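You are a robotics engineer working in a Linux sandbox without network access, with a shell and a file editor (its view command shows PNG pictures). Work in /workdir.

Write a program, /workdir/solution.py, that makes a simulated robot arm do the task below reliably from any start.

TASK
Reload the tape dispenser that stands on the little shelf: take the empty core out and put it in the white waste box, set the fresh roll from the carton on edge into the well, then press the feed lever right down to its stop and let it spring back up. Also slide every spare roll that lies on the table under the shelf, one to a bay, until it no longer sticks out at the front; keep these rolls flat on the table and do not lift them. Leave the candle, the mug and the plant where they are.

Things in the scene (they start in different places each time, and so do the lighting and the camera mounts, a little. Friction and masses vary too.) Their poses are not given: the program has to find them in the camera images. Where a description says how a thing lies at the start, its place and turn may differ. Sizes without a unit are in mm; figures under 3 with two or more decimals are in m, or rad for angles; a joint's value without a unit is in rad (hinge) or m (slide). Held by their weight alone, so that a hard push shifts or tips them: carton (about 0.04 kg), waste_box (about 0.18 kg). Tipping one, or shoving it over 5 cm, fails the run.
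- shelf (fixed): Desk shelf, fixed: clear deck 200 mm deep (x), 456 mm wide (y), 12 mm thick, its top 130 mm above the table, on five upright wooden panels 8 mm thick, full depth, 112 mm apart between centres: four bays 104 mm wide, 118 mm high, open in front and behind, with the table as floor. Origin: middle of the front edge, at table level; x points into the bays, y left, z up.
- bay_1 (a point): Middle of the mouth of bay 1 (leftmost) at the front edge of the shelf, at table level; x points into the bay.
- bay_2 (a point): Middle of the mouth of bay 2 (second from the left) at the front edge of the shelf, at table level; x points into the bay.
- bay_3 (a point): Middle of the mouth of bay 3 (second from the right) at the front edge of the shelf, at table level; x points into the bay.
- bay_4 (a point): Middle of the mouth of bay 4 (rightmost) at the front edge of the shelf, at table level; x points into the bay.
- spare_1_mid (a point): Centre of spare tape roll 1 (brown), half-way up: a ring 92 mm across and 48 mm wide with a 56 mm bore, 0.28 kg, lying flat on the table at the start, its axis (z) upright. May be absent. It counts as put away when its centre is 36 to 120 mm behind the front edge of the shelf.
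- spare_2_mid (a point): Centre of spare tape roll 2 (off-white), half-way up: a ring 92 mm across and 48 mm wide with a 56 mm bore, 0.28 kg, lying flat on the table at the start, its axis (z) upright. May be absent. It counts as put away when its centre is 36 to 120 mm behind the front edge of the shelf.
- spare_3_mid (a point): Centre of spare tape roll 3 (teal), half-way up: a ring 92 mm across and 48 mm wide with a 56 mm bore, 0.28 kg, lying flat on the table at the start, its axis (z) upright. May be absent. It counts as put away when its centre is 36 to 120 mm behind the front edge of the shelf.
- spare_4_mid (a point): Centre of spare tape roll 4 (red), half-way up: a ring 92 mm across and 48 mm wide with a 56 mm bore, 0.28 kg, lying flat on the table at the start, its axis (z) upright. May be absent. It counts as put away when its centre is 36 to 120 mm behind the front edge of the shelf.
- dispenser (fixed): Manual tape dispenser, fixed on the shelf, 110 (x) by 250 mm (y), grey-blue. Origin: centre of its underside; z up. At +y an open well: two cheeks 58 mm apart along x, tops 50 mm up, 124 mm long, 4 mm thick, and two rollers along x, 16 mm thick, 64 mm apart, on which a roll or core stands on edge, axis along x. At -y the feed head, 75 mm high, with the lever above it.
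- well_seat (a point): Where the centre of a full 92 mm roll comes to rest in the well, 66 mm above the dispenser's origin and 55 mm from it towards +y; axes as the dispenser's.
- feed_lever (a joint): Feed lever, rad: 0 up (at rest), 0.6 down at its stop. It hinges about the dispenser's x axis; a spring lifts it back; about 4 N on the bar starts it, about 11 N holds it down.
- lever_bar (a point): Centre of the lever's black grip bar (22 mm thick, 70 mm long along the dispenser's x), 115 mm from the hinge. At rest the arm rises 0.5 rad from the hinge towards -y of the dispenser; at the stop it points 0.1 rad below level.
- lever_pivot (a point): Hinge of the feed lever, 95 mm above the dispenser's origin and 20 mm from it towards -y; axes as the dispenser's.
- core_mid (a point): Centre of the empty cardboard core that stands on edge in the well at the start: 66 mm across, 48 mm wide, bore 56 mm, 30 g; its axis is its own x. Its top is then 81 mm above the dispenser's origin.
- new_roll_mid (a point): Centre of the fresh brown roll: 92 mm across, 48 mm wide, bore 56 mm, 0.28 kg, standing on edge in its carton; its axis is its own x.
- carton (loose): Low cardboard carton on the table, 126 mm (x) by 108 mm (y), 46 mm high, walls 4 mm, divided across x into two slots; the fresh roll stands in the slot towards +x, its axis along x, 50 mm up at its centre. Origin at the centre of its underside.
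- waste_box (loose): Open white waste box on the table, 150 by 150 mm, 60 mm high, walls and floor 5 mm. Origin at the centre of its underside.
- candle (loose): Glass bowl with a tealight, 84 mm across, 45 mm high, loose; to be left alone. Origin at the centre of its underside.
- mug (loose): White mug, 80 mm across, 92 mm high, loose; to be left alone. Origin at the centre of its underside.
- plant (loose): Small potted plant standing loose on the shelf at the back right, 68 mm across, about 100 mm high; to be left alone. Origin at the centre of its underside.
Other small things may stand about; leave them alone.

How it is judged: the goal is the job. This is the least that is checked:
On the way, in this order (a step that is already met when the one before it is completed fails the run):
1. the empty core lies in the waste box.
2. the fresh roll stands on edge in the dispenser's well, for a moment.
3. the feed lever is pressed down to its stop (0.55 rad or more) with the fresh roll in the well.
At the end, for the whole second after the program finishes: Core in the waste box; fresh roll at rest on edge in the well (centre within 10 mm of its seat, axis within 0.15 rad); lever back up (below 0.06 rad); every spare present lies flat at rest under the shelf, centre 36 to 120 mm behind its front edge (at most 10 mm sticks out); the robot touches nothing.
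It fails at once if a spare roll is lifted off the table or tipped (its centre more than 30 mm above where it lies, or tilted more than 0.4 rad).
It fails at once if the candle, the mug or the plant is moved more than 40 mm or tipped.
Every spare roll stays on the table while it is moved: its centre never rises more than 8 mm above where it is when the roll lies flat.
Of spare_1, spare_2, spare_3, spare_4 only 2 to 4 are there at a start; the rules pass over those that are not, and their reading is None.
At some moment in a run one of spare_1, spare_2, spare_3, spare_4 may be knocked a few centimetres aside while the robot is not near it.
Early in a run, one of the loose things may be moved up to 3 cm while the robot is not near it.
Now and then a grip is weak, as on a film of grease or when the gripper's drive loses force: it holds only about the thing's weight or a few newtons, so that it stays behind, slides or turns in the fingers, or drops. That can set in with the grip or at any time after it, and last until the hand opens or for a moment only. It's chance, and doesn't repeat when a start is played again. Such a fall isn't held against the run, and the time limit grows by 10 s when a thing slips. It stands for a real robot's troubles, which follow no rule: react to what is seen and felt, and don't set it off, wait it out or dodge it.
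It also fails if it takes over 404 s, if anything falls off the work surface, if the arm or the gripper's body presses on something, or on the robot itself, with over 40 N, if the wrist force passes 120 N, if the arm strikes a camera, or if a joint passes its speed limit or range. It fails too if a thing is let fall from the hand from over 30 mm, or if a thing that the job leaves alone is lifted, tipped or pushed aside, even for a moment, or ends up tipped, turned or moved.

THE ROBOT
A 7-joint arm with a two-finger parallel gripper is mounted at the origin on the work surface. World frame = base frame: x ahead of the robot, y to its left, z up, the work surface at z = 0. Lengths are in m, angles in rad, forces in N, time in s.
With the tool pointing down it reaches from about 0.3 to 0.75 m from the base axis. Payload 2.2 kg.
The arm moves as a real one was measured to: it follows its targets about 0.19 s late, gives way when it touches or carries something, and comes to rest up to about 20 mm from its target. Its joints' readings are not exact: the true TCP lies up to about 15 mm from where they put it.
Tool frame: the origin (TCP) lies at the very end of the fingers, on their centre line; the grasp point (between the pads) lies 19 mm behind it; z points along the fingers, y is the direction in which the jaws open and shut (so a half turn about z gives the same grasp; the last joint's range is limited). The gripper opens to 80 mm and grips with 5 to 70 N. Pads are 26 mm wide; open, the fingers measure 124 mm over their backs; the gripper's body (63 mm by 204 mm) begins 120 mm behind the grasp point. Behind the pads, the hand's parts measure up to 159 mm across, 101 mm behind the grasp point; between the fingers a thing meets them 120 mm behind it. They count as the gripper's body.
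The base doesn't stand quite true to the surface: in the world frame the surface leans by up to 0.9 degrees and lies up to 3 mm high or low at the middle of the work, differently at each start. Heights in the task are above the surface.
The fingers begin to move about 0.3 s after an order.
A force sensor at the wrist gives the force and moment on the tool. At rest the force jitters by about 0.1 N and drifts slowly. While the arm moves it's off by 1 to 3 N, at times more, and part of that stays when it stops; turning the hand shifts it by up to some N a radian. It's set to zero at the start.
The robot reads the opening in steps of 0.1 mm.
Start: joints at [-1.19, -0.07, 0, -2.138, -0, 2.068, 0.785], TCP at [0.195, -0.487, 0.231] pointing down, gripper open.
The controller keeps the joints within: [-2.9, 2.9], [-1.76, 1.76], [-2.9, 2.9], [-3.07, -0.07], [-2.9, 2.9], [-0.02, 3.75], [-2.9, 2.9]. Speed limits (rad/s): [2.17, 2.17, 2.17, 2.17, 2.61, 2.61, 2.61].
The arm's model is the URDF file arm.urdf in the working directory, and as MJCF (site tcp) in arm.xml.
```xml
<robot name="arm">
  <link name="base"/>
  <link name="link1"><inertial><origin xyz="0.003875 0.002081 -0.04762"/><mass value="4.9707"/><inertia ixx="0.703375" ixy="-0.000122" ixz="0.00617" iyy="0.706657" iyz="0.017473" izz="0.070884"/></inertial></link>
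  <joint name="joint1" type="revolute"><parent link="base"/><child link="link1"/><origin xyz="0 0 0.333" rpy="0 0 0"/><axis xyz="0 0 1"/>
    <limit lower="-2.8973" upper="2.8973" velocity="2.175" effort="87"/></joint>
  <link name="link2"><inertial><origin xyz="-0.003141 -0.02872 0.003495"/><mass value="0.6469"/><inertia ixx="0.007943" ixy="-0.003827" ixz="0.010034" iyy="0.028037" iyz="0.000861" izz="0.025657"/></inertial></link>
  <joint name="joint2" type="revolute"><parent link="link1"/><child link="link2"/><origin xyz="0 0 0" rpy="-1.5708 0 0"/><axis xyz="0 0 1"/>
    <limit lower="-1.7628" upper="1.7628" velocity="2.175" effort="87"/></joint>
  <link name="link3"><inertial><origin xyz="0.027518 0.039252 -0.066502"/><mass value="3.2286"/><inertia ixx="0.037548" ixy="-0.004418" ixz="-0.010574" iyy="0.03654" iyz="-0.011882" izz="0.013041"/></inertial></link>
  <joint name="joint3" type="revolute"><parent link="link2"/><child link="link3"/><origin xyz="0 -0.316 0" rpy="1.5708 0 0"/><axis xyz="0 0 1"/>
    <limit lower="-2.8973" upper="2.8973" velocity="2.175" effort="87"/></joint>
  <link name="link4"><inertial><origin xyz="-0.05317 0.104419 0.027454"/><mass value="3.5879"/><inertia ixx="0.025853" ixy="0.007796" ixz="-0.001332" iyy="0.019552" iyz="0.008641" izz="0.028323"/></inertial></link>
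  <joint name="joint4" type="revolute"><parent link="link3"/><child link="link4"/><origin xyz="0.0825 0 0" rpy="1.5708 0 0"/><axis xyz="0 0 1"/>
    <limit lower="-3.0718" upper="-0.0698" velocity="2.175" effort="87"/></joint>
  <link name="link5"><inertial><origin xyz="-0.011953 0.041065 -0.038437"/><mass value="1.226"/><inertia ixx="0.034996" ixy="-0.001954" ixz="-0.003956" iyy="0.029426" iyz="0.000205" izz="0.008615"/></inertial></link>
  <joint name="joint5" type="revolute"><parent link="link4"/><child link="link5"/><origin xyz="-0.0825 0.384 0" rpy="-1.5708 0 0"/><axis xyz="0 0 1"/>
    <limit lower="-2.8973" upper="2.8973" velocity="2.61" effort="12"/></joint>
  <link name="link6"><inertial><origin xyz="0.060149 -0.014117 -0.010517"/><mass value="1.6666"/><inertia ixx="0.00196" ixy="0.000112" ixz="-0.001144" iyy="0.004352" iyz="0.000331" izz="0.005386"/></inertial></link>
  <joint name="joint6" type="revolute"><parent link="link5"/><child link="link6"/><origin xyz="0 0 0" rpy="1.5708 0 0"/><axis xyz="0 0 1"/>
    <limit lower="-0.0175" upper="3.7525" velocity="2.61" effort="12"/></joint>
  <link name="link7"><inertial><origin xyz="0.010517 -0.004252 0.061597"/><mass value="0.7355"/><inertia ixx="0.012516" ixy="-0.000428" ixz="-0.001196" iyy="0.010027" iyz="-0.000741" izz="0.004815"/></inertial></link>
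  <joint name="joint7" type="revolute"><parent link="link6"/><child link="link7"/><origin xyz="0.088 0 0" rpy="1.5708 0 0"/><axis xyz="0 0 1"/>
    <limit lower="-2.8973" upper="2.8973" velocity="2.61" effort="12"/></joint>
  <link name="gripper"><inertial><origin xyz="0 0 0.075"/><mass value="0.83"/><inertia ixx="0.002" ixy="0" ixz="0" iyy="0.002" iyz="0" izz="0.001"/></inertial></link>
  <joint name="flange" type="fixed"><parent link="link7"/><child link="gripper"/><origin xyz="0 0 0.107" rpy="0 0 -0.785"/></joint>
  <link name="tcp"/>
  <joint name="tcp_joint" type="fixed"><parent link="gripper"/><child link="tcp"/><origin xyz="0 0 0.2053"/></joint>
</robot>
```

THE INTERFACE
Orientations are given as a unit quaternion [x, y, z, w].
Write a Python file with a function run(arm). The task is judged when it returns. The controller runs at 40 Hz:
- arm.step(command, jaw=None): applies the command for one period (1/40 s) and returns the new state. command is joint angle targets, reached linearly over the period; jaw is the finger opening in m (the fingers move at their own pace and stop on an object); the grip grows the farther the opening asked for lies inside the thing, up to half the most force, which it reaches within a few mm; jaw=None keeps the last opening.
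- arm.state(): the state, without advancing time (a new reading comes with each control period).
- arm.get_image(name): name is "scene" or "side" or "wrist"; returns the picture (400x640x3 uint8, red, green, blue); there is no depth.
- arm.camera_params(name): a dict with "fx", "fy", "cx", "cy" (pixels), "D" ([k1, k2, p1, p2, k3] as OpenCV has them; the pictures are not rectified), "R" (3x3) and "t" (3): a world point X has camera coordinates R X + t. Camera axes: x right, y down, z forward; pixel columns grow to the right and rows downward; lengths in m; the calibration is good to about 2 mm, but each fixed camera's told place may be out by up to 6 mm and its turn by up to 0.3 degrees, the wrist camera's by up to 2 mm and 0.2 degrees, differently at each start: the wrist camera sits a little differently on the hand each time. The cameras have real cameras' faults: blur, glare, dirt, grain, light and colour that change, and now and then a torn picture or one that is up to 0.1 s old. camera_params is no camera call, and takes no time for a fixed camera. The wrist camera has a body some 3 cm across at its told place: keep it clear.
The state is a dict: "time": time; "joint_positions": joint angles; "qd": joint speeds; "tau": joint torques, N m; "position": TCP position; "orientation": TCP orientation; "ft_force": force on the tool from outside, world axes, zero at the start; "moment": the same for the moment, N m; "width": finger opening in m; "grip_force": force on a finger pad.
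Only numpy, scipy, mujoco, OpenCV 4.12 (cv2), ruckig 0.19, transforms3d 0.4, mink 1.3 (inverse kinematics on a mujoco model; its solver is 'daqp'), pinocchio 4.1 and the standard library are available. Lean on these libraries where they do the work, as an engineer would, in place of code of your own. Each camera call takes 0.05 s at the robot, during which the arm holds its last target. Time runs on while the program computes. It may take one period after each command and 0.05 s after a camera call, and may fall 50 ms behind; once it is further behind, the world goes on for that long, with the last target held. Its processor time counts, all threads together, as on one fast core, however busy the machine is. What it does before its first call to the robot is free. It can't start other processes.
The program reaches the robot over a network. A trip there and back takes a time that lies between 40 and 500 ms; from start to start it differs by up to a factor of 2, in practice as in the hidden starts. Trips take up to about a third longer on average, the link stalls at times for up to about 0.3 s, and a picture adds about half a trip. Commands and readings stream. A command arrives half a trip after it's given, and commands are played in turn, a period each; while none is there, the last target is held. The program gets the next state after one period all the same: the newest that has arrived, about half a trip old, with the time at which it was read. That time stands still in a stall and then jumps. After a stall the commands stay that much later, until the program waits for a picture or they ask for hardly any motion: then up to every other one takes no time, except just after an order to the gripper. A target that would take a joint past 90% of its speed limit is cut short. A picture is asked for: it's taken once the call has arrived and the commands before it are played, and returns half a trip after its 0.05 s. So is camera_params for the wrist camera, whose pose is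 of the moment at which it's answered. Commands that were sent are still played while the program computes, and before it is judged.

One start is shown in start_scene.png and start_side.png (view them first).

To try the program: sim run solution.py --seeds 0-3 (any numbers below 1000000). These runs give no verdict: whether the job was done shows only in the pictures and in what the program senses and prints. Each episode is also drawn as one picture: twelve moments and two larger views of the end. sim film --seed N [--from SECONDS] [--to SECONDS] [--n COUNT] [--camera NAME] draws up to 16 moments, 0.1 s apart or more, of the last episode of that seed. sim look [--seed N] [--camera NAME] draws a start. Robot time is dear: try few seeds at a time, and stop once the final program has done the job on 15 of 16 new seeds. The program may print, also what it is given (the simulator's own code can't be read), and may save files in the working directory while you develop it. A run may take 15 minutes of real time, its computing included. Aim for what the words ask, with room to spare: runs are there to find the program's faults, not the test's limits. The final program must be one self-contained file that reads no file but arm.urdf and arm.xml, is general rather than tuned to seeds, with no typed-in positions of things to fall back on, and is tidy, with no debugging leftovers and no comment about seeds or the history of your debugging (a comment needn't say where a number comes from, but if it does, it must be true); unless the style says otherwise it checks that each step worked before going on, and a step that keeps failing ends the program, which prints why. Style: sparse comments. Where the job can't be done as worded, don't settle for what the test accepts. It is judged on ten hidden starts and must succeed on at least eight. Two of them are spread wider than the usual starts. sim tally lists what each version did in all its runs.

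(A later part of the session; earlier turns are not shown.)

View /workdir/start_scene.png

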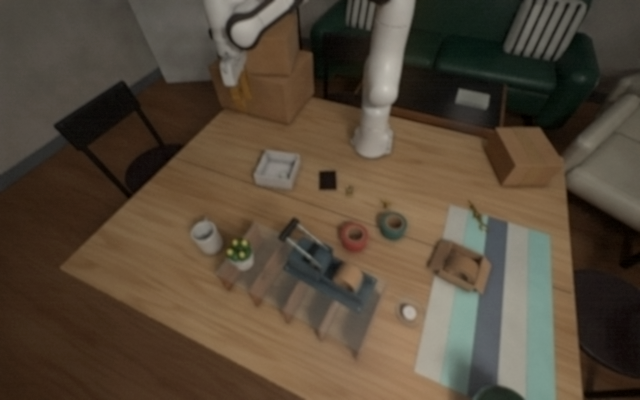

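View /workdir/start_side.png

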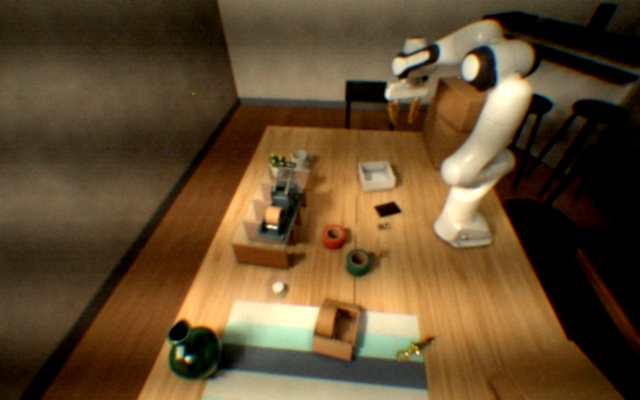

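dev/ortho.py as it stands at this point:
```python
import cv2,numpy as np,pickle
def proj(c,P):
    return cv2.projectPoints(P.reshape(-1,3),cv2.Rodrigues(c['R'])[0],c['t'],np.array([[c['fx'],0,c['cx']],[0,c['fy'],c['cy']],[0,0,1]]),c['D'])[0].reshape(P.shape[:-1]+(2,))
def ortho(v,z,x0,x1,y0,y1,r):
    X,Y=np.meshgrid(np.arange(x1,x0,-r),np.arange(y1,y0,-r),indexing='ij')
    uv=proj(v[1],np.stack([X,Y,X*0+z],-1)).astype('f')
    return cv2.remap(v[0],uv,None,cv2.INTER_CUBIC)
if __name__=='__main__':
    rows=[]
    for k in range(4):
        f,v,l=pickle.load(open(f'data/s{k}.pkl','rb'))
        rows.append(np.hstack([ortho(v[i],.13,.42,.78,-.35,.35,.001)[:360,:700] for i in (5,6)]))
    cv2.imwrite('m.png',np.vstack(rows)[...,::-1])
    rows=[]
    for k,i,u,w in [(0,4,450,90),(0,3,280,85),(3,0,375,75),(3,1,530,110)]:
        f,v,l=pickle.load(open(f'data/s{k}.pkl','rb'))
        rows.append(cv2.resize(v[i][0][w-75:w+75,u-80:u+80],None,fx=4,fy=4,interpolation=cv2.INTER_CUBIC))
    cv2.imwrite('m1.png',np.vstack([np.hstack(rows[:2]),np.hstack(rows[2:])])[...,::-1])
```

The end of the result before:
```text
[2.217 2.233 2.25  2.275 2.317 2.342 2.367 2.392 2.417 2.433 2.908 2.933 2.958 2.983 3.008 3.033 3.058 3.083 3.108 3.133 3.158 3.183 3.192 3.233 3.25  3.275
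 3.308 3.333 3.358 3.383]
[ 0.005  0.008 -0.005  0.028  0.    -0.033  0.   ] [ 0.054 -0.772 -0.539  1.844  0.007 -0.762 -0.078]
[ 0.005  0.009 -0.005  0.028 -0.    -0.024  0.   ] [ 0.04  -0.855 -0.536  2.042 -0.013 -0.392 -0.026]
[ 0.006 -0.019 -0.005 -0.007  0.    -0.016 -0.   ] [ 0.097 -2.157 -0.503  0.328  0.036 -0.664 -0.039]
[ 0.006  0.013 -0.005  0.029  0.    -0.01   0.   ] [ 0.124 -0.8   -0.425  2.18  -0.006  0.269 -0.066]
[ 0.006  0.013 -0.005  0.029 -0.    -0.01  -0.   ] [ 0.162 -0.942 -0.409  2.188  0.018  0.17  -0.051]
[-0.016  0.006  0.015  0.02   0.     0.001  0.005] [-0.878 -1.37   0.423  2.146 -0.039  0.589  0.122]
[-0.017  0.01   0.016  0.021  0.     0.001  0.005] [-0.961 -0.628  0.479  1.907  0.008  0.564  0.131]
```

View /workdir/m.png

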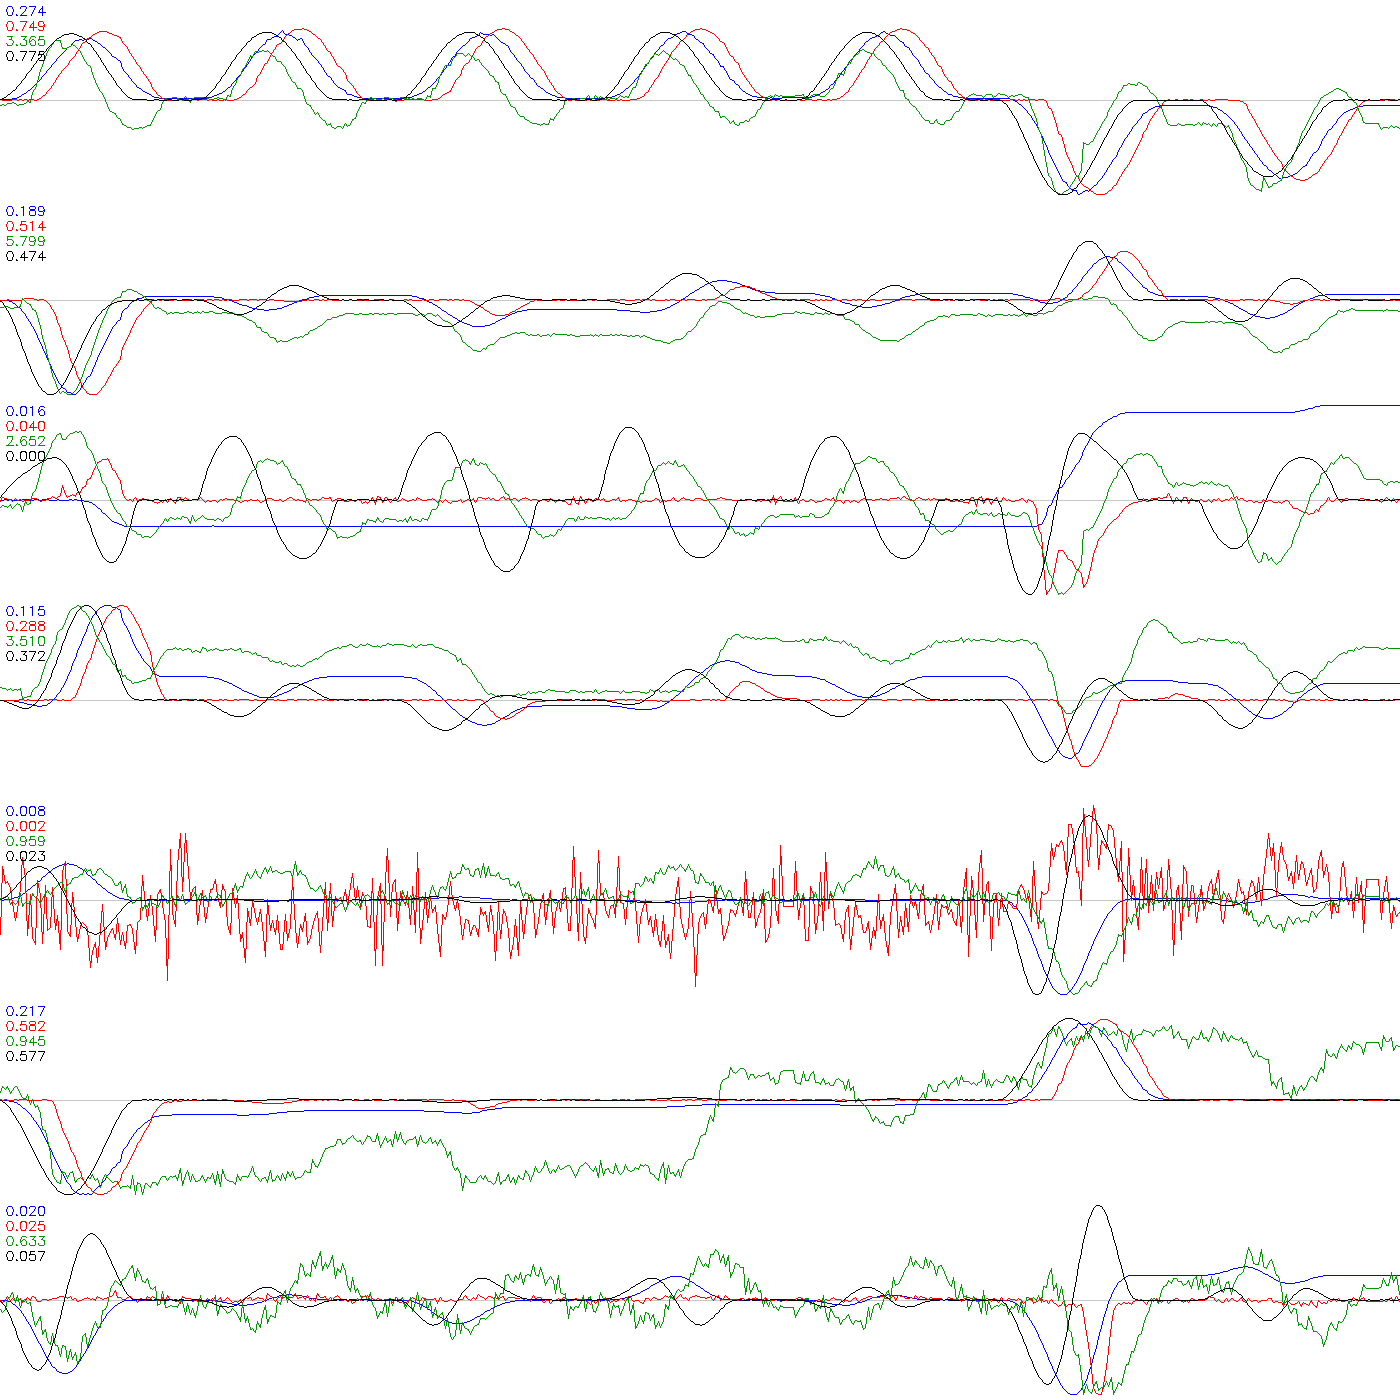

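```bash
cd /workdir; cat > dev/p2.py <<'E'
import numpy as np,pickle
def run(arm):
    s=arm.state(); q0=s['joint_positions'].copy(); log=[]
    q1=q0+np.array([.2,-.2,0,-.1,0,-.1,0])
    per=np.array([9,7.3,11,8.2,6.5,10,5.7])
    for i in range(1300):
        t=i/40;u=min(1,t/2);u=u*u*(3-2*u)
        q=q0+(q1-q0)*u+u*.09*np.sin(2*np.pi*t/per)
        s=arm.step(q,0.0 if 400<i<600 else .08);log.append((q,None,s))
    pickle.dump(log,open('/workdir/data/id.pkl','wb'))
E
sim run dev/p2.py --seeds 4
cat > dev/ident2.py <<'E'
import numpy as np,pickle,mujoco,cv2
np.set_printoptions(precision=3,suppress=True,linewidth=160)
l=pickle.load(open('data/id.pkl','rb'))
Q=np.array([x[0] for x in l]);g=lambda k:np.array([x[2][k] for x in l]);q,qd,T,tau=g('joint_positions'),g('qd'),g('time'),g('tau')
print((np.arange(len(T))/40-T)[::60]);print(g('width')[400:470:3],g('width')[600:670:3])
m=mujoco.MjModel.from_xml_path('arm.xml');d=mujoco.MjData(m)
best=None
for off in (0,.1,.2053):
  G=[];Js=[]
  for a,b in zip(q,qd):
    d.qpos[:]=a;d.qvel[:]=b;mujoco.mj_forward(m,d);G.append(d.qfrc_bias.copy());J=np.zeros((6,7));mujoco.mj_jac(m,d,J[:3],J[3:],d.xpos[8]+d.xmat[8].reshape(3,3)[:,2]*off,8);Js.append(J)
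  tc=tau-np.array(G);Js=np.array(Js)
  for dl in (.05,.1,.15,.2):
    e=np.stack([np.interp(T-dl,np.arange(len(T))/40,Q[:,j]) for j in range(7)],1)-q
    cols=[]
    for x in (e,-qd):
        cols+=[x*np.eye(7)[j] for j in range(7)]+[np.einsum('nij,nik,nk->nj',Js[:,s],Js[:,s],x) for s in (slice(0,3),slice(3,6))]
    cols+=[np.ones_like(e)*np.eye(7)[j] for j in range(7)]
    A=np.stack([c[100:].ravel() for c in cols],1);b=tc[100:].ravel();x=np.linalg.lstsq(A,b)[0];r=(A@x-b).std()
    print(off,dl,round(r,3),x[:9],x[9:18])
    if best is None or r<best[0]:best=(r,x,(A[:,:18]@x[:18]).reshape(-1,7))
r,x,u=best;print(x[18:])
im=np.full((700,1400,3),255,np.uint8)
for j in range(7):
    v=qd[100:,j];print(j,u[v>.01,j].mean(),u[v>.01,j].std(),u[v<-.01,j].mean(),u[v<-.01,j].std())
    cx,cy=175+350*(j%4),175+350*(j//4);cv2.line(im,(cx-170,cy),(cx+170,cy),(0,0,0))
    for a,b in zip(v,u[:,j]):cv2.circle(im,(int(cx+a*1200),int(cy-b*80)),1,(255,0,0))
cv2.imwrite('m.png',im)
E
python dev/ident2.py
```

View /workdir/m.png

```text
seed 4: ran (34.13 s)
  peaks (forces smoothed over 0.04 s; joint_speed as a share of its limit): {'wrist_N': 0.53, 'joint_speed': 0.1}
seed 4 drawn, picture: /workdir/pics/film_6_4.png
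1 run
[0.    0.1   0.1   0.108 0.092 0.117 0.1   0.092 0.092 0.092 0.1   0.1   0.108 0.1   0.125 0.108 0.142 0.1   0.1   0.108 0.092 0.1  ]
[0.08  0.08  0.08  0.08  0.08  0.08  0.08  0.08  0.08  0.08  0.08  0.077 0.069 0.061 0.054 0.047 0.039 0.032 0.024 0.017 0.008 0.002 0.001 0.   ] [0.    0.    0.    0.    0.    0.    0.    0.    0.    0.    0.002 0.006 0.013 0.02  0.026 0.032 0.044 0.052 0.057 0.067 0.074 0.079 0.079 0.08 ]
0 0.05 0.323 [20.235 34.287 27.072 10.974 13.58  19.647  5.231 -4.466  0.358] [  0.319   9.51    3.426  -2.834  -2.576   2.255  -2.843 -19.3     0.374]
0 0.1 0.306 [22.755 37.509 30.369 11.738 16.893 21.383  6.172 16.215  1.287] [  1.738  10.518   4.737  -1.752  -0.932   3.116  -2.175 -11.39    0.755]
0 0.15 0.285 [25.366 40.286 33.817 12.617 20.364 22.864  7.102 47.831  2.678] [ 3.01  11.174  5.868 -0.552  0.535  3.702 -1.53  -0.997  1.265]
0 0.2 0.259 [27.973 42.174 37.312 13.783 23.612 23.933  7.905 92.641  4.619] [ 4.031 11.376  6.75   0.794  1.59   3.938 -0.976 11.161  1.879]
0.1 0.05 0.323 [19.543 34.216 25.86  10.917 14.239 20.748  5.676 -3.563 -0.194] [ -0.451   8.808   1.859  -2.708  -1.751   3.404  -2.447 -16.422  -0.076]
0.1 0.1 0.307 [22.229 38.251 28.92  11.826 17.679 22.783  6.903 11.757  0.354] [  1.083  10.16    2.984  -1.617   0.024   4.529  -1.607 -10.695   0.09 ]
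0.1 0.15 0.287 [25.118 42.236 32.128 12.932 21.385 24.693  8.297 33.73   1.102] [ 2.54  11.218  3.919 -0.413  1.678  5.446 -0.722 -3.726  0.289]
0.1 0.2 0.263 [28.139 45.839 35.402 14.399 25.01  26.372  9.803 62.641  2.055] [ 3.824 11.833  4.591  0.92   2.967  6.09   0.137  3.654  0.499]
0.2053 0.05 0.325 [18.453 34.01  23.966 10.552 14.703 21.547  6.012 -2.667 -0.606] [ -1.818   7.988  -0.273  -3.233  -1.023   4.281  -2.143 -12.221  -0.419]
0.2053 0.1 0.309 [21.228 38.303 26.623 11.85  18.17  23.678  7.447  6.693 -0.346] [-0.245  9.396  0.616 -2.029  0.826  5.503 -1.19  -8.946 -0.401]
0.2053 0.15 0.291 [24.273 42.558 29.368 13.51  21.974 25.713  9.154 18.977 -0.039] [ 1.285 10.437  1.308 -0.686  2.591  6.512 -0.16  -5.411 -0.401]
0.2053 0.2 0.271 [27.513 46.442 32.114 15.663 25.795 27.57  11.089 33.549  0.3  ] [ 2.666 10.931  1.733  0.778  4.025  7.237  0.867 -2.252 -0.422]
[ 0.074 -0.791  0.265  0.746 -0.055  0.072 -0.015]
0 0.6886849357502662 0.21905765044403855 -1.0851860637323683 0.22362906042016076
1 0.41420279472257027 0.3009760888591631 -1.6316792362294419 0.2892778985864806
2 0.9378538341636616 0.15243191459192962 -0.5491998491894592 0.22989504548964979
3 1.1935931012856134 0.16579074750622091 -0.4873837220982254 0.2112893733928349
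4 0.7729756579294231 0.15279188641292304 -0.786834372385242 0.18916310304039557
5 0.5320424261315003 0.09902673484222482 -0.8874771206119283 0.1363306228595544
6 0.5111650967302767 0.12897610594113557 -0.48651383872689336 0.12964674887782504
```

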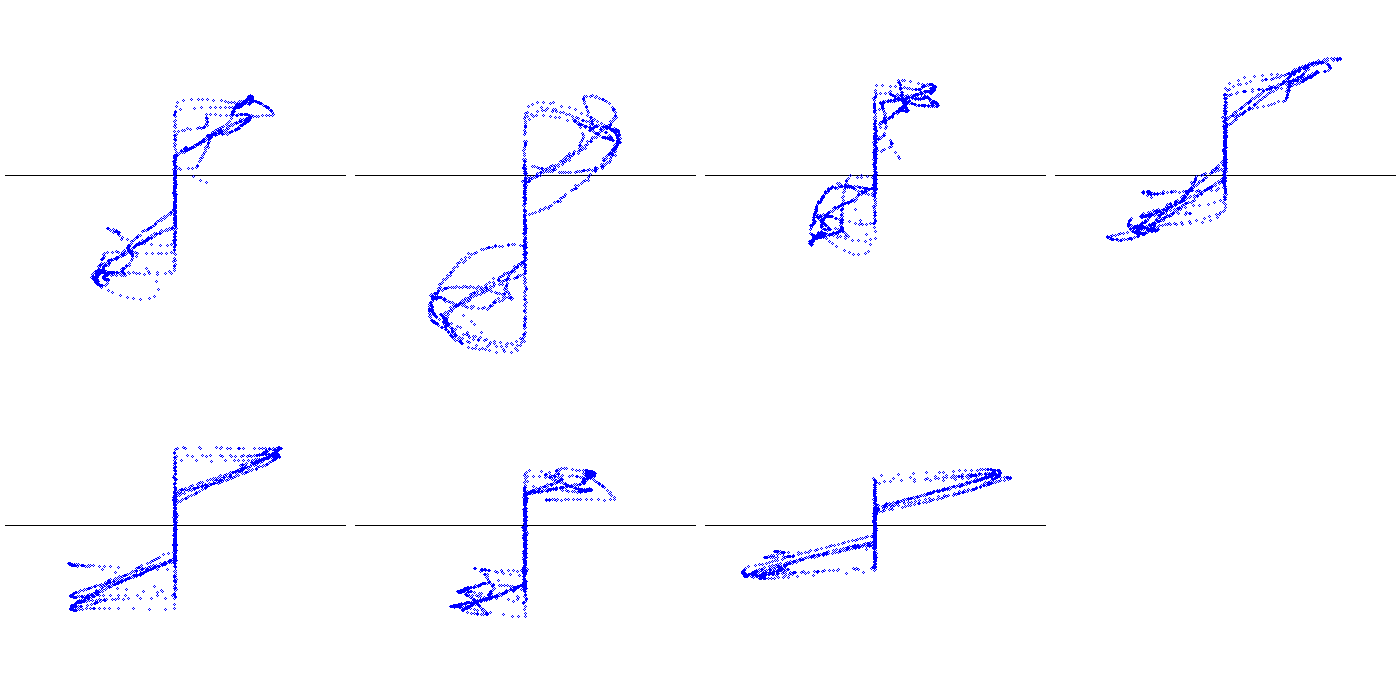

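```bash
cd /workdir; cat > dev/ident3.py <<'E'
import numpy as np,pickle,mujoco,cv2
from scipy.ndimage import uniform_filter1d as uf
np.set_printoptions(precision=3,suppress=True,linewidth=160)
l=pickle.load(open('data/id.pkl','rb'))
Q=np.array([x[0] for x in l]);g=lambda k:np.array([x[2][k] for x in l]);q,qd,T,tau=g('joint_positions'),g('qd'),g('time'),g('tau')
m=mujoco.MjModel.from_xml_path('arm.xml');d=mujoco.MjData(m)
dls=np.arange(0,.8,.0125)
E=np.array([np.stack([np.interp(T-dl,np.arange(len(T))/40,Q[:,j]) for j in range(7)],1)-q for dl in dls])
for off in (.2053,.1,0):
  G=[];Js=[]
  for a,b in zip(q,qd):
    d.qpos[:]=a;d.qvel[:]=b;mujoco.mj_forward(m,d);G.append(d.qfrc_bias.copy());J=np.zeros((6,7));mujoco.mj_jac(m,d,J[:3],J[3:],d.xpos[8]+d.xmat[8].reshape(3,3)[:,2]*off,8);Js.append(J)
  tc=tau-np.array(G);Js=np.array(Js)
  def des(e):
    cols=[]
    for x in (e,-qd):
        cols+=[x*np.eye(7)[j] for j in range(7)]+[np.einsum('nij,nik,nk->nj',Js[:,s],Js[:,s],x) for s in (slice(0,3),slice(3,6))]
    return np.stack(cols+[np.ones_like(e)*np.eye(7)[j] for j in range(7)],-1)
  As=np.array([des(e) for e in E])
  x=np.r_[40,30,50,25,35,25,10,400,15,4,6,5,5,3,2,1,37,2,np.zeros(7)]
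  for it in range(8):
    k=uf(((As@x-tc)**2).sum(-1),60,axis=1).argmin(0);A=As[k,np.arange(len(T))][60:]
    x=np.linalg.lstsq(A.reshape(-1,25),tc[60:].ravel())[0]
  print(off,(A@x-tc[60:]).std(),x[:9],x[9:18],x[18:]);print(dls[k[::60]])
u=A[...,:18]@x[:18]
for j in range(7):
    v=qd[60:,j];print(j,np.polyfit(v[v>.01],u[v>.01,j],1),u[v>.01,j].mean(),u[v>.01,j].std(),np.polyfit(v[v<-.01],u[v<-.01,j],1),u[v<-.01,j].mean(),u[v<-.01,j].std())
E
python dev/ident3.py
```

```text
0.2053 0.18517350879213668 [ 43.52   48.949  43.236  30.753  36.245  29.459  17.997 114.309   3.541] [ 5.024  4.249  0.392  4.797  3.884  5.525  2.602  1.214 -0.411] [ 0.187 -0.674  0.25   0.628  0.011  0.165 -0.009]
[0.2   0.3   0.275 0.375 0.438 0.413 0.45  0.388 0.413 0.438 0.4   0.438 0.413 0.45  0.425 0.425 0.45  0.4   0.413 0.425 0.425 0.413]
0.1 0.13778449512865906 [ 41.643  45.821  47.675  26.4    35.968  28.742  15.334 236.251   7.302] [ 5.329  6.511  3.222  5.037  3.154  4.759  1.96  14.706  0.51 ] [ 0.195 -0.352  0.246  0.355  0.007  0.112 -0.013]
[0.238 0.288 0.275 0.388 0.425 0.4   0.438 0.4   0.413 0.425 0.413 0.438 0.425 0.438 0.425 0.425 0.45  0.413 0.425 0.425 0.425 0.425]
0 0.08130936251663749 [ 40.875  29.52   49.024  25.264  34.041  24.35    9.824 378.137  15.15 ] [ 5.47   5.698  5.684  5.405  2.372  1.87   0.811 32.834  2.142] [ 0.191 -0.044  0.234 -0.005  0.007 -0.03  -0.015]
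[0.263 0.263 0.263 0.375 0.425 0.425 0.425 0.425 0.425 0.425 0.425 0.425 0.425 0.425 0.425 0.425 0.425 0.425 0.425 0.425 0.425 0.425]
0 [-0.876  0.615] 0.5648476875060489 0.13313145200397658 [-0.727 -1.279] -1.2437850106916586 0.21552478838155995
1 [-0.139 -0.305] -0.3130318326465321 0.09743846188027533 [ 0.048 -2.421] -2.42384454021548 0.1624118494901514
2 [-1.137  1.005] 0.9646959575018361 0.12881451389678383 [ 2.145 -0.446] -0.5272835289813791 0.18798113145308235
3 [-0.658  2.055] 2.017491513852626 0.04300757485618042 [-0.882  0.167] 0.21538663990496154 0.07876290697405146
4 [0.025 0.759] 0.760871863248893 0.01692711038207952 [-0.818 -0.932] -0.8806876734224609 0.07627108855504991
5 [-1.066  0.689] 0.6434586509135345 0.04205905384033093 [ 0.344 -0.784] -0.7980775663027406 0.06666632210885796
6 [0.005 0.55 ] 0.5501506124246612 0.01923851913296828 [ 0.122 -0.511] -0.5195031851659049 0.021083071645100444
```

```bash
cd /workdir; cat > dev/a_head.py <<'E'
"""Put the spare tape rolls under the shelf and reload the tape dispenser.

Things are found by fitting edge models to wrist pictures. Lengths are in m,
except in the shape definitions, which are in mm.
"""
import itertools

import cv2
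import mink
import mujoco
import numpy as np
import ruckig
from scipy import ndimage, sparse
from scipy.sparse.csgraph import dijkstra
from scipy.spatial.transform import Rotation

cv2.setNumThreads(1)

DT = 1 / 40
OPEN = 0.08
UP = np.array([0.0, 0.0, 1.0])
MODEL = mujoco.MjModel.from_xml_path("arm.xml")
DATA = mujoco.MjData(MODEL)


class Failure(Exception):
    pass


# ---------------------------------------------------------------- geometry

def pose(p=(0, 0, 0), yaw=0.0, pitch=0.0, roll=0.0):
    T = np.eye(4)
    T[:3, :3] = Rotation.from_euler("ZYX", [yaw, pitch, roll]).as_matrix()
    T[:3, 3] = p
    return T


def tool(p, yaw, tilt=0.0):
    """Hand pointing down, camera towards yaw; tilt swings the fingers that way."""
    return pose(p, yaw, -tilt, np.pi)


def apply(T, points):
    return np.asarray(points) @ T[:3, :3].T + T[:3, 3]


def nudged(T, shift, turn=(0, 0, 0)):
    """T shifted, and turned about its own origin, along the parent's axes."""
    T = T.copy()
    T[:3, :3] = cv2.Rodrigues(np.array(turn, float))[0] @ T[:3, :3]
    T[:3, 3] += shift
    return T


def turn_between(A, B):
    return Rotation.from_matrix(B[:3, :3] @ A[:3, :3].T).as_rotvec()


def heading(T):
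    return np.arctan2(T[1, 0], T[0, 0])


def bearing(p):
    return np.arctan2(p[1], p[0])


def norm(v):
    return np.linalg.norm(v, axis=-1)


inv = np.linalg.inv


def forward(q):
    DATA.qpos[:] = q
    mujoco.mj_kinematics(MODEL, DATA)
    T = np.eye(4)
    T[:3, :3] = DATA.site("tcp").xmat.reshape(3, 3)
    T[:3, 3] = DATA.site("tcp").xpos
    return T


E
cat > dev/b_shapes.py <<'E'
# ------------------------------------------------------------------ shapes

class Shape:
    """Sampled edges for fitting, and solids that tell which edges are hidden."""

    def __init__(self, spacing=5.0):
        self.spacing = spacing
        self.points, self.tangents = np.zeros((2, 0, 3))
        self.barrels = []
        self.spec = mujoco.MjSpec()

    def _edge(self, points, tangents):
        self.points = np.vstack([self.points, points / 1000])
        self.tangents = np.vstack([self.tangents, tangents])
        return self

    def _solid(self, kind, centre, size, quat=(1, 0, 0, 0)):
        self.spec.worldbody.add_geom(type=kind, pos=np.divide(centre, 1000), size=np.divide(size, 1000), quat=quat)
        self.model = self.spec.compile()
        self.data = mujoco.MjData(self.model)
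        mujoco.mj_forward(self.model, self.data)
        return self

    def line(self, *corners):
        for a, b in itertools.pairwise(np.array(corners, float)):
            n = int(norm(b - a) / self.spacing)
            if n >= 2:
                self._edge(a + np.outer((np.arange(n) + 0.5) / n, b - a), np.tile((b - a) / norm(b - a), (n, 1)))
        return self

    def circle(self, centre, axis, radius):
        a = np.linspace(0, 2 * np.pi, int(2 * np.pi * radius / self.spacing), endpoint=False)[:, None]
        u, v = np.eye(3)[axis - 2], np.eye(3)[axis - 1]
        return self._edge(centre + radius * (np.cos(a) * u + np.sin(a) * v), np.cos(a) * v - np.sin(a) * u)

    def box(self, *spans):
        corners = np.array(list(itertools.product(*spans)), float)
        for a, b in itertools.combinations(corners, 2):
            if np.count_nonzero(a - b) == 1:
                self.line(a, b)
        return self._solid(mujoco.mjtGeom.mjGEOM_BOX, corners.mean(0), np.ptp(corners, axis=0) / 2)

    def tray(self, x, y, height, wall):
        signs = np.array([(1, 1), (1, -1), (-1, -1), (-1, 1), (1, 1)])
        for inset, z in ((0, height), (wall, height), (0, 0)):
            self.line(*np.c_[signs * (x - inset, y - inset), [z] * 5])
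        box = mujoco.mjtGeom.mjGEOM_BOX
        for s in (-1, 1):
            self._solid(box, (s * (x - wall / 2), 0, height / 2), (wall / 2, y, height / 2))
            self._solid(box, (0, s * (y - wall / 2), height / 2), (x, wall / 2, height / 2))
        return self

    def cylinder(self, centre, axis, radius, length, rings=()):
        half = np.eye(3)[axis] * length / 2
        for end, r in itertools.product((centre - half, centre + half), (radius, *rings)):
            self.circle(end, axis, r)
        along = np.linspace(-0.9, 0.9, int(length / self.spacing))
        self.barrels.append(((centre + np.outer(along, half)) / 1000, np.eye(3)[axis], radius / 1000))
        quat = (1, 0, 0, 0) if axis == 2 else (1, 0, 1, 0)
        return self._solid(mujoco.mjtGeom.mjGEOM_CYLINDER, centre, (radius, length / 2, 0), quat)

    def edges(self, eye):
        points, tangents = [self.points], [self.tangents]
        for spine, axis, radius in self.barrels:
            side = np.cross(axis, eye - spine[0])
            sine = min(1.0, radius / norm(side))
            side /= norm(side)
            for s in (-1, 1):
                points.append(spine + radius * (sine * np.cross(side, axis) + s * np.sqrt(1 - sine ** 2) * side))
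                tangents.append(np.tile(axis, (len(spine), 1)))
        return np.vstack(points), np.vstack(tangents)

    def hides(self, eye, points):
        reach = norm(points - eye)
        hit, depth = np.zeros(len(points), np.int32), np.zeros(len(points))
        mujoco.mj_multiRay(self.model, self.data, eye, ((points - eye) / reach[:, None]).ravel(),
                           None, 1, -1, hit, depth, None, len(points), 10.0)
        return (hit >= 0) & (depth < reach - 0.002)


BAYS_Y = (0.168, 0.056, -0.056, -0.168)
DECK = 0.130
SEAT = np.array([0, 0.055, 0.066])
CORE_SEAT = np.array([0, 0.055, 0.048])
LEVER_STOP = 0.6


def lever_bar(angle):
    return np.array([0, -0.020 - 0.115 * np.cos(0.5 - angle), 0.095 + 0.115 * np.sin(0.5 - angle)])


def shelf_shape():
    shape = Shape(8).line((0, -228, 130), (0, 228, 130), (200, 228, 130), (200, -228, 130), (0, -228, 130))
    for y in range(-224, 225, 112):
        shape.box((0, 200), (y - 4, y + 4), (0, 118))
    return shape


def dispenser_shape():
    shape = Shape(6).box((-55, 55), (-125, 125), (0, 8)).box((-35, 35), (-110, -20), (8, 75))
    shape.box((29, 33), (-7, 117), (8, 50)).box((-33, -29), (-7, 117), (8, 50))
    return shape.cylinder(lever_bar(0) * 1000, 0, 11, 70)


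def carton_shape():
    shape = Shape().tray(63, 54, 46, 4).cylinder((30, 0, 50), 0, 46, 48, [28])
    shape.line((-2, -50, 46), (-2, 50, 46))
    for s in (-1, 1):
        shape.line((63, s * 54, 46), (63, s * 82, 58), (-63, s * 82, 58), (-63, s * 54, 46))
    return shape


SHELF, DISPENSER, CARTON = shelf_shape(), dispenser_shape(), carton_shape()
WASTE_BOX = Shape().tray(75, 75, 60, 5)
SPARE = Shape().cylinder((0, 0, 24), 2, 46, 48, [28, 33])
ROLL = Shape(3).cylinder((0, 0, 0), 0, 46, 48, [28])
CORE = Shape(3).cylinder((0, 0, 0), 0, 33, 48, [28])
MUG = Shape().cylinder((0, 0, 46), 2, 40, 92, [36])
CANDLE = Shape().circle((0, 0, 45), 2, 42).cylinder((0, 0, 12), 2, 19, 16)


class Thing:
    def __init__(self, shape, T):
        self.shape, self.T, self.score = shape, T, 0.0

    @property
    def p(self):
        return self.T[:3, 3]

    def local(self, points):
        return apply(inv(self.T), points)


E
cat > dev/c_vision.py <<'E'
# ------------------------------------------------------------------ vision

class Rig:
    """Arm and wrist camera in a frame levelled to the table, with their estimated errors."""

    # Joint offsets, camera mount shift and turn, base height and lean.
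    SPREAD = np.r_[[0.006] * 7, [0.0012] * 3, [0.002] * 3, 0.006, 0.01, 0.01]

    def __init__(self, params, q):
        self.params = params
        told = np.eye(4)
        told[:3, :3], told[:3, 3] = params["R"], params["t"]
        self.mount = inv(told @ forward(q))
        self.errors = np.zeros(len(self.SPREAD))

    def base(self):
        return nudged(np.eye(4), UP * self.errors[13], (*self.errors[14:], 0))

    def hand(self, q):
        return self.base() @ forward(q + self.errors[:7])

    def camera(self, q):
        return self.hand(q) @ nudged(self.mount, self.errors[7:10], self.errors[10:13])

    def pixels(self, points):
        c = self.params
        k1, k2, p1, p2, k3 = c["D"]
        depth = np.maximum(points[..., 2], 1e-3)
        x, y = (np.clip(points[..., i] / depth, -1.1, 1.1) for i in (0, 1))
        r2 = x * x + y * y
        k = 1 + r2 * (k1 + r2 * (k2 + r2 * k3)) + 2 * (p1 * y + p2 * x)
        return np.stack([c["fx"] * (x * k + p2 * r2) + c["cx"], c["fy"] * (y * k + p1 * r2) + c["cy"]], -1)


class View:
    def __init__(self, rig, image, q, width):
        self.rig, self.q = rig, q
        self.image = np.log(cv2.GaussianBlur(image.astype(np.float32), (0, 0), 0.7) + 0.2 * float(image.mean()) + 1)
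        self.free = np.zeros(image.shape[:2], np.uint8)
        self.free[4:-4, 4:-4] = 1
        for s in (-1, 1):
            finger = [(x, s * (width / 2 + y), z) for x in (-0.015, 0.015)
                      for y, z in ((-0.002, 0.003), (0.005, 0.003), (0.03, -0.06), (0.045, -0.12), (-0.002, -0.12))]
            outline = self.project(apply(rig.hand(q), finger)).astype(np.int32)
            cv2.fillConvexPoly(self.free, cv2.convexHull(outline), 0)

    def project(self, points):
        return self.rig.pixels(apply(inv(self.rig.camera(self.q)), points))

    def sample(self, pixels):
        pixels = pixels.astype(np.float32)
        return (cv2.remap(self.image, pixels, None, cv2.INTER_LINEAR, borderMode=cv2.BORDER_REPLICATE),
                cv2.remap(self.free, pixels, None, cv2.INTER_NEAREST))

    def visible_edges(self, thing, others):
        eye = self.rig.camera(self.q)[:3, 3]
        points, tangents = thing.shape.edges(thing.local(eye))
        world = apply(thing.T, points)
        seen = self.sample(self.project(world)[None])[1][0] > 0
        for other in {thing, *others}:
            if seen.any():
                seen[seen] = ~other.shape.hides(other.local(eye), other.local(world[seen]))
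        return points[seen], tangents[seen]


class Match:
    """A thing's visible edge points, each paired with a nearby edge in one picture."""

    def __init__(self, view, thing, points, tangents, reach):
        self.view, self.thing, self.points = view, thing, points
        at = view.project(apply(thing.T, points))
        along = view.project(apply(thing.T, points + 0.001 * tangents)) - at
        length = norm(along) + 1e-9
        along /= length[:, None]
        self.normal = along[:, ::-1] * (1, -1)
        offsets = np.arange(-2 * reach - 1, 2 * reach + 1.1, 0.5)
        comb = at[:, None] + offsets[:, None] * self.normal[:, None]
        strips = [view.sample(comb + s * along[:, None])[0] for s in (-2, 0, 2)]
        across = norm(np.gradient(sum(strips) / 3, 0.5, axis=1))
        clean = np.maximum(across - 2 * norm(strips[2] - strips[0]) / 4, 0)[:, 1:-1]
        left, mid, right = across[:, :-2], across[:, 1:-1], across[:, 2:]
        strength = (mid > left) * (mid >= right) * clean ** 2 / (clean ** 2 + 0.03 ** 2)
        offsets = offsets[1:-1] + 0.25 * np.clip((right - left) / (np.abs(2 * mid - left - right) + 1e-9), -1, 1)
        merit = strength * np.exp(-0.5 * (offsets / reach) ** 2)
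        best = np.arange(len(at)), merit.argmax(1)
        self.share = np.minimum(1, length / np.median(length))
        self.weight = merit[best] * self.share
        self.target = at + offsets[best][:, None] * self.normal

    def residual(self):
        gap = self.view.project(apply(self.thing.T, self.points)) - self.target
        return np.sqrt(self.weight) * (gap * self.normal).sum(1)


def match(views, thing, others, reach):
    edges = [(view, *view.visible_edges(thing, others)) for view in views]
    return [Match(view, thing, points, tangents, reach) for view, points, tangents in edges if len(points) > 5]


def support(views, thing, others=()):
    matches = match(views, thing, others, 1.5)
    return sum(m.weight.sum() for m in matches) / (sum(m.share.sum() for m in matches) + 10)


def residuals(matches):
    return np.concatenate([[], *(m.residual() for m in matches)])


def pose_jacobian(matches, thing, axes):
    T, base, columns = thing.T, residuals(matches), []
    for d in 1e-5 * np.eye(6)[axes]:
        thing.T = nudged(T, d[:3], d[3:])
        columns.append((residuals(matches) - base) / 1e-5)
    thing.T = T
    return np.column_stack(columns)


def refine(views, thing, others=(), spread=(0.01, 0.01, 0.0005, 0, 0, 0.1), reaches=(4, 3, 2, 1.5, 1.5)):
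    """Fit the pose; spread says how freely it may shift and turn along each world axis."""
    axes = np.flatnonzero(spread)
    prior = np.array(spread)[axes] ** -2.0
    total = np.zeros(len(axes))
    for reach in reaches:
        matches = match(views, thing, others, reach)
        J = pose_jacobian(matches, thing, axes)
        step = -np.linalg.solve(J.T @ J + np.diag(prior), J.T @ residuals(matches) + prior * total)
        total += step
        thing.T = nudged(thing.T, *np.split(step @ np.eye(6)[axes], 2))
    thing.score = support(views, thing, others)
    return thing


def calibrate(rig, views, things):
    """Fit the rig's errors together with the places of things whose heights are known."""
    n, planar = len(rig.errors), [0, 1, 5]
    for reach in (4, 3, 3, 2, 1.5, 1.5):
        groups = [match(views, thing, things, reach) for thing in things]
        matches = sum(groups, [])
        errors, base, columns = rig.errors, residuals(matches), []
        for d in 1e-5 * np.eye(n):
            rig.errors = errors + d
            columns.append((residuals(matches) - base) / 1e-5)
        places = sparse.block_diag([pose_jacobian(g, t, planar) for g, t in zip(groups, things)])
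        J = np.column_stack([*columns, places.toarray()])
        prior = np.r_[4 / rig.SPREAD ** 2, [100.0] * places.shape[1]]
        step = -np.linalg.solve(J.T @ J + np.diag(prior), J.T @ base + prior * np.pad(errors, (0, places.shape[1])))
        rig.errors = errors + step[:n]
        for thing, (x, y, yaw) in zip(things, step[n:].reshape(-1, 3)):
            thing.T = nudged(thing.T, (x, y, 0), (0, 0, yaw))


class Plan:
    """Top-down maps of edge direction, merged over pictures, in which outlines are searched for."""

    CELL = 0.0025

    def __init__(self, views, centre, half):
        self.views, self.maps = views, {}
        self.xy = np.stack(np.meshgrid(*(np.arange(c - h, c + h, self.CELL) for c, h in zip(centre, half)),
                                       indexing="ij"), -1)

    def directions(self, z):
        z = round(z, 3)
        if z not in self.maps:
            total, count = 0, 0.5
            for view in self.views:
                image, free = view.sample(view.project(np.dstack([self.xy, np.full(self.xy.shape[:2], z)])))
                free = cv2.erode(free, None)
                g = sum(cv2.split(cv2.Sobel(image, -1, 0, 1)), 0) * 0j
                gx, gy = cv2.Sobel(image, -1, 0, 1, scale=1 / 8), cv2.Sobel(image, -1, 1, 0, scale=1 / 8)
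                xx, yy, xy = (np.einsum("ijk,ijk->ij", a, b) for a, b in ((gx, gx), (gy, gy), (gx, gy)))
                total = total + np.stack([xx - yy, 2 * xy]) * free / (xx + yy + 0.06 ** 2)
                count = count + free.astype(np.float32)
            self.maps[z] = [cv2.GaussianBlur(m, (0, 0), 0.8) - cv2.GaussianBlur(m, (0, 0), 5) for m in total / count]
        return self.maps[z]

    def candidates(self, shape, stances, heights, count, allowed=None):
        """Best places for the shape's level edges at the given heights, over the stances it may take."""
        scores = []
        for T in stances:
            points, tangents = apply(T, shape.points), shape.tangents @ T[:3, :3].T
            size = int(np.abs(points[:, :2]).max() / self.CELL) + 2
            score, used = 0, 0
            for z in T[2, 3] + np.array(heights):
                pick = (np.abs(points[:, 2] - z) < 0.0055) & (np.abs(tangents[:, 2]) < 0.9)
                cells = tuple(np.round(points[pick, :2] / self.CELL).astype(int).T + size)
                angle = 2 * bearing(tangents[pick].T)
                used += pick.sum()
                for field, values in zip(self.directions(z), (np.cos(angle), np.sin(angle))):
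                    kernel = np.zeros((2 * size + 1,) * 2, np.float32)
                    np.add.at(kernel, cells, values)
                    score = score + cv2.filter2D(field, -1, kernel, borderType=cv2.BORDER_CONSTANT)
            scores.append(score / used)
        best, which = np.max(scores, 0), np.argmax(scores, 0)
        if allowed:
            best = best * allowed(self.xy)
        peaks = np.argwhere((best == ndimage.maximum_filter(best, 9)) & (best > 0))
        peaks = sorted(map(tuple, peaks), key=lambda c: -best[c])[:count]
        return [Thing(shape, nudged(stances[which[c]], (*self.xy[c], 0))) for c in peaks]


def turned(low, high, step, z=0.0):
    return [pose((0, 0, z), yaw) for yaw in np.arange(low, high, step)]


E
sed -i '/\* 0j/d' dev/c_vision.py
cat > dev/dbg.py <<'E'
def overlay(v,things,sc=2):
    im=np.exp(v.image);im=im-im.min();im=(im/im.max()*255).astype(np.uint8)[...,::-1]
    im=cv2.resize(im,None,fx=sc,fy=sc,interpolation=cv2.INTER_CUBIC)
    for k,t in enumerate(things):
        P,_=v.visible_edges(t,things)
        for u in v.project(apply(t.T,P)): cv2.circle(im,tuple(np.round((u+.5)*sc-.5).astype(int).tolist()),1 if sc>1 else 0,[(0,255,0),(255,0,255),(255,0,0),(0,0,255)][k%4],-1)
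    return im
def sheet(ims,fn,n=2):
    ims=list(ims)
    while len(ims)%n: ims.append(ims[0]*0)
    cv2.imwrite(fn,np.vstack([np.hstack(ims[i:i+n]) for i in range(0,len(ims),n)]))
def desc(t): return '(%.0f %.0f %.0f y%.3f s%.2f)'%(*t.p*1000,heading(t.T),t.score)
np.set_printoptions(precision=4,suppress=True,linewidth=170)
E
cat > dev/t1.py <<'E'
for f in 'a_head b_shapes c_vision dbg'.split(): exec(open(f'dev/{f}.py').read())
import pickle,time
ALL=[]
for k in range(4):
    f,vs,l=pickle.load(open(f'data/s{k}.pkl','rb'));t0=time.time()
    rig=Rig(vs[0][1],vs[0][2]['joint_positions']);views=[View(rig,i,s['joint_positions'],s['width']) for i,c,s in vs]
    plan=Plan(views,(.5,0),(.38,.62));things=[]
    for name,sh,st,h,n in [('disp',DISPENSER,turned(-.6,.6,.05,DECK),[.008,.05],3),('shelf',SHELF,turned(-.45,.45,.025),[.118],4),('box',WASTE_BOX,turned(-.785,.785,.07),[.06],3),('carton',CARTON,turned(-3.14,3.14,.09),[.046,.058,.091],4),('spare',SPARE,[pose()],[.048],7),('mug',MUG,[pose()],[.092],4),('candle',CANDLE,[pose()],[.02,.045],4)]:
        c=sorted([refine(views,t,things) for t in plan.candidates(sh,st,h,n)],key=lambda t:-t.score)
        print(k,name,*map(desc,c),round(time.time()-t0,1))
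        things+=[t for t in c if t.score>.4] if name=='spare' else c[:1]
    calibrate(rig,views,things);print(rig.errors*1000,time.time()-t0)
    for t in things:t.score=support(views,t,things)
    print(*map(desc,things))
    sheet([overlay(views[i],things) for i in (0,4,5,6)],f'm{k}.png');ALL.append((rig,views,things))
E
export OPENBLAS_NUM_THREADS=1; python -c "import mujoco;print(mujoco.__version__,mujoco.mj_multiRay.__doc__)"; python dev/t1.py
```

```text
3.10.0 mj_multiRay(m: mujoco._structs.MjModel, d: mujoco._structs.MjData, pnt: typing.Annotated[numpy.typing.NDArray[numpy.float64], "[3, 1]"], vec: typing.Annotated[numpy.typing.NDArray[numpy.float64], "[m, 1]"], geomgroup: typing.Annotated[numpy.typing.NDArray[numpy.uint8], "[6, 1]"] | None, flg_static: bool, bodyexclude: typing.SupportsInt | typing.SupportsIndex, geomid: typing.Annotated[numpy.typing.NDArray[numpy.int32], "[m, 1]", "flags.writeable"], dist: typing.Annotated[numpy.typing.NDArray[numpy.float64], "[m, 1]", "flags.writeable"], normal: typing.Annotated[numpy.typing.NDArray[numpy.float64], "[m, 1]", "flags.writeable"] | None, nray: typing.SupportsInt | typing.SupportsIndex, cutoff: typing.SupportsFloat | typing.SupportsIndex) -> None

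Intersect multiple rays emanating from a single point, compute normals if given. Similar semantics to mj_ray, but vec, normal and dist are arrays. Geoms further than cutoff are ignored.

0 disp (638 -5 130 y0.062 s0.16) (632 33 130 y-0.002 s0.15) (645 -67 129 y0.264 s0.09) 1.1
0 shelf (579 -24 -3 y-0.080 s0.12) (608 -32 -1 y-0.051 s0.10) (538 -22 -0 y-0.067 s0.06) (526 75 2 y0.042 s0.06) 2.2
0 box (376 -435 0 y0.003 s0.27) (509 190 1 y-0.041 s0.05) (372 67 0 y-0.054 s0.04) 2.7
0 carton (485 291 -1 y-0.436 s0.22) (493 308 2 y-0.398 s0.17) (676 -359 -0 y-3.042 s0.10) (706 -24 0 y-0.048 s0.09) 6.2
0 spare (424 30 1 y0.000 s0.06) (409 -151 -1 y-0.000 s0.05) (445 -215 -0 y-0.000 s0.04) (475 120 -0 y0.000 s0.03) (391 -152 -0 y0.000 s0.02) (405 105 -0 y-0.000 s0.02) (404 154 -0 y0.000 s0.02) 6.7
0 mug (632 -339 0 y-0.000 s0.09) (438 -213 0 y-0.000 s0.06) (635 -9 -0 y-0.000 s0.05) (374 -181 0 y0.000 s0.04) 7.0
0 candle (459 304 -0 y-0.000 s0.08) (426 38 0 y-0.000 s0.07) (724 -386 0 y-0.000 s0.03) (364 -174 0 y0.000 s0.03) 7.3
[ 0.0025 -0.6311  3.5936  3.1254  3.5652 -3.8903  1.9632  0.1367 -0.3814  0.0474 -1.3515 -0.4572  0.289   5.6889  4.3853  8.1567] 8.084293603897095
(641 -3 130 y0.079 s0.15) (581 -29 -3 y-0.071 s0.22) (383 -431 0 y-0.013 s0.35) (490 296 -1 y-0.468 s0.35) (630 -333 0 y-0.001 s0.11) (455 307 -0 y-0.000 s0.10)
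1 disp (583 -16 127 y0.085 s0.15) (580 2 128 y0.101 s0.14) (578 26 127 y0.101 s0.14) 1.0
1 shelf (545 93 -2 y0.057 s0.16) (544 206 1 y0.053 s0.14) (556 -18 1 y0.082 s0.13) (590 -14 1 y0.082 s0.09) 1.9
1 box (327 286 0 y-0.137 s0.18) (515 -323 0 y0.327 s0.06) (547 -308 0 y0.309 s0.05) 2.4
1 carton (436 -285 0 y0.129 s0.21) (405 -288 1 y0.098 s0.16) (434 -303 1 y0.007 s0.15) (726 -167 0 y-0.032 s0.11) 5.7
1 spare (595 -421 -0 y-0.000 s0.09) (599 -402 0 y0.000 s0.08) (513 -319 -0 y0.000 s0.04) (421 280 -0 y0.000 s0.03) (419 247 0 y-0.000 s0.03) (540 -379 -0 y-0.000 s0.03) (414 190 0 y0.000 s0.03) 6.1
1 mug (575 24 0 y0.000 s0.14) (600 -379 -0 y0.000 s0.07) (693 -242 0 y-0.000 s0.05) (711 -260 -0 y-0.000 s0.04) 6.3
1 candle (375 322 -0 y-0.000 s0.12) (368 266 0 y-0.000 s0.09) (536 -398 -0 y-0.000 s0.04) (605 -414 -0 y-0.000 s0.03) 6.6
[ -0.0009 -13.8353  -7.0208  -0.2114   3.5888  -7.669   -5.3282  -1.3834  -1.0127   0.1996   1.5568  -0.3077  -0.3415   0.4493  -3.4082   9.8067] 7.254278182983398
(581 -14 127 y0.068 s0.17) (546 90 -2 y0.066 s0.22) (326 278 0 y-0.100 s0.41) (442 -286 0 y0.120 s0.38) (569 40 0 y0.000 s0.23) (376 323 -0 y-0.000 s0.13)
2 disp (554 -152 131 y-0.165 s0.17) (553 -201 131 y-0.102 s0.15) (547 -64 128 y-0.206 s0.11) 0.9
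2 shelf (518 84 2 y-0.048 s0.14) (513 -26 2 y-0.074 s0.12) (537 -161 -1 y0.019 s0.08) (539 -32 -1 y-0.072 s0.07) 1.7
2 box (389 -472 1 y-0.144 s0.43) (391 -478 -3 y-0.145 s0.40) (412 -480 -1 y-0.177 s0.36) 2.2
2 carton (458 306 1 y0.218 s0.17) (427 301 -0 y0.049 s0.13) (374 -481 -0 y2.984 s0.08) (609 -427 0 y0.111 s0.08) 5.3
2 spare (442 307 1 y-0.000 s0.07) (400 169 -1 y-0.000 s0.07) (419 -168 -0 y-0.000 s0.05) (702 -340 0 y0.000 s0.04) (639 -456 0 y-0.000 s0.04) (374 153 -0 y-0.000 s0.03) (449 104 -0 y0.000 s0.03) 5.7
2 mug (595 -449 -0 y-0.000 s0.11) (634 -404 0 y0.000 s0.07) (622 -374 0 y0.000 s0.05) (632 -350 0 y-0.000 s0.03) 5.9
2 candle (602 -466 -0 y0.000 s0.18) (642 -433 -0 y0.000 s0.12) (641 -373 0 y0.000 s0.05) (412 -163 0 y0.000 s0.05) 6.2
[-0.005  -1.6721  2.745   2.617  -0.4052 -8.1711  5.6847 -0.8569  0.3884  0.7482  1.536  -0.247   0.586  -1.0873  3.57    1.6484] 6.805070400238037
(550 -150 131 y-0.174 s0.17) (517 85 2 y-0.046 s0.15) (392 -469 1 y-0.149 s0.59) (447 309 1 y0.175 s0.34) (597 -451 -0 y0.000 s0.28) (592 -450 -0 y-0.000 s0.18)
3 disp (653 8 131 y-0.000 s0.15) (653 -16 130 y-0.006 s0.14) (653 -90 130 y-0.005 s0.12) 0.9
3 shelf (578 60 -1 y-0.002 s0.13) (577 -21 1 y0.028 s0.13) (542 -19 1 y0.006 s0.13) (538 57 -1 y0.029 s0.12) 1.8
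3 box (381 325 0 y-0.094 s0.26) (377 302 1 y-0.130 s0.22) (512 165 -0 y-0.140 s0.08) 2.3
3 carton (413 -485 -0 y-3.093 s0.13) (360 -494 1 y0.105 s0.09) (438 55 -0 y-3.026 s0.07) (348 -514 -0 y-1.313 s0.06) 5.3
3 spare (398 -270 0 y0.000 s0.05) (406 16 0 y0.000 s0.05) (433 -152 0 y-0.000 s0.04) (447 -425 -0 y-0.000 s0.04) (491 -217 0 y0.000 s0.03) (415 -161 0 y0.000 s0.03) (483 -298 0 y0.000 s0.03) 5.7
3 mug (391 -461 0 y-0.000 s0.13) (690 -69 0 y-0.000 s0.10) (392 -494 0 y-0.000 s0.09) (411 -181 0 y0.000 s0.03) 5.9
3 candle (367 -482 -0 y0.000 s0.18) (389 -444 0 y0.000 s0.12) (729 -266 -0 y0.000 s0.10) (409 14 -0 y0.000 s0.06) 6.2
[-0.0298  0.4324 -1.235   5.3883  1.0109 -5.3812  5.3602  1.1528  0.3624  0.8623 -1.2242 -0.5885  0.482  -0.5177 27.919  -0.7762] 6.773793458938599
(651 -2 131 y-0.018 s0.20) (580 59 -1 y-0.006 s0.15) (387 319 0 y-0.085 s0.53) (414 -479 -0 y-3.113 s0.17) (394 -462 0 y0.000 s0.20) (366 -470 -0 y0.001 s0.29)
```

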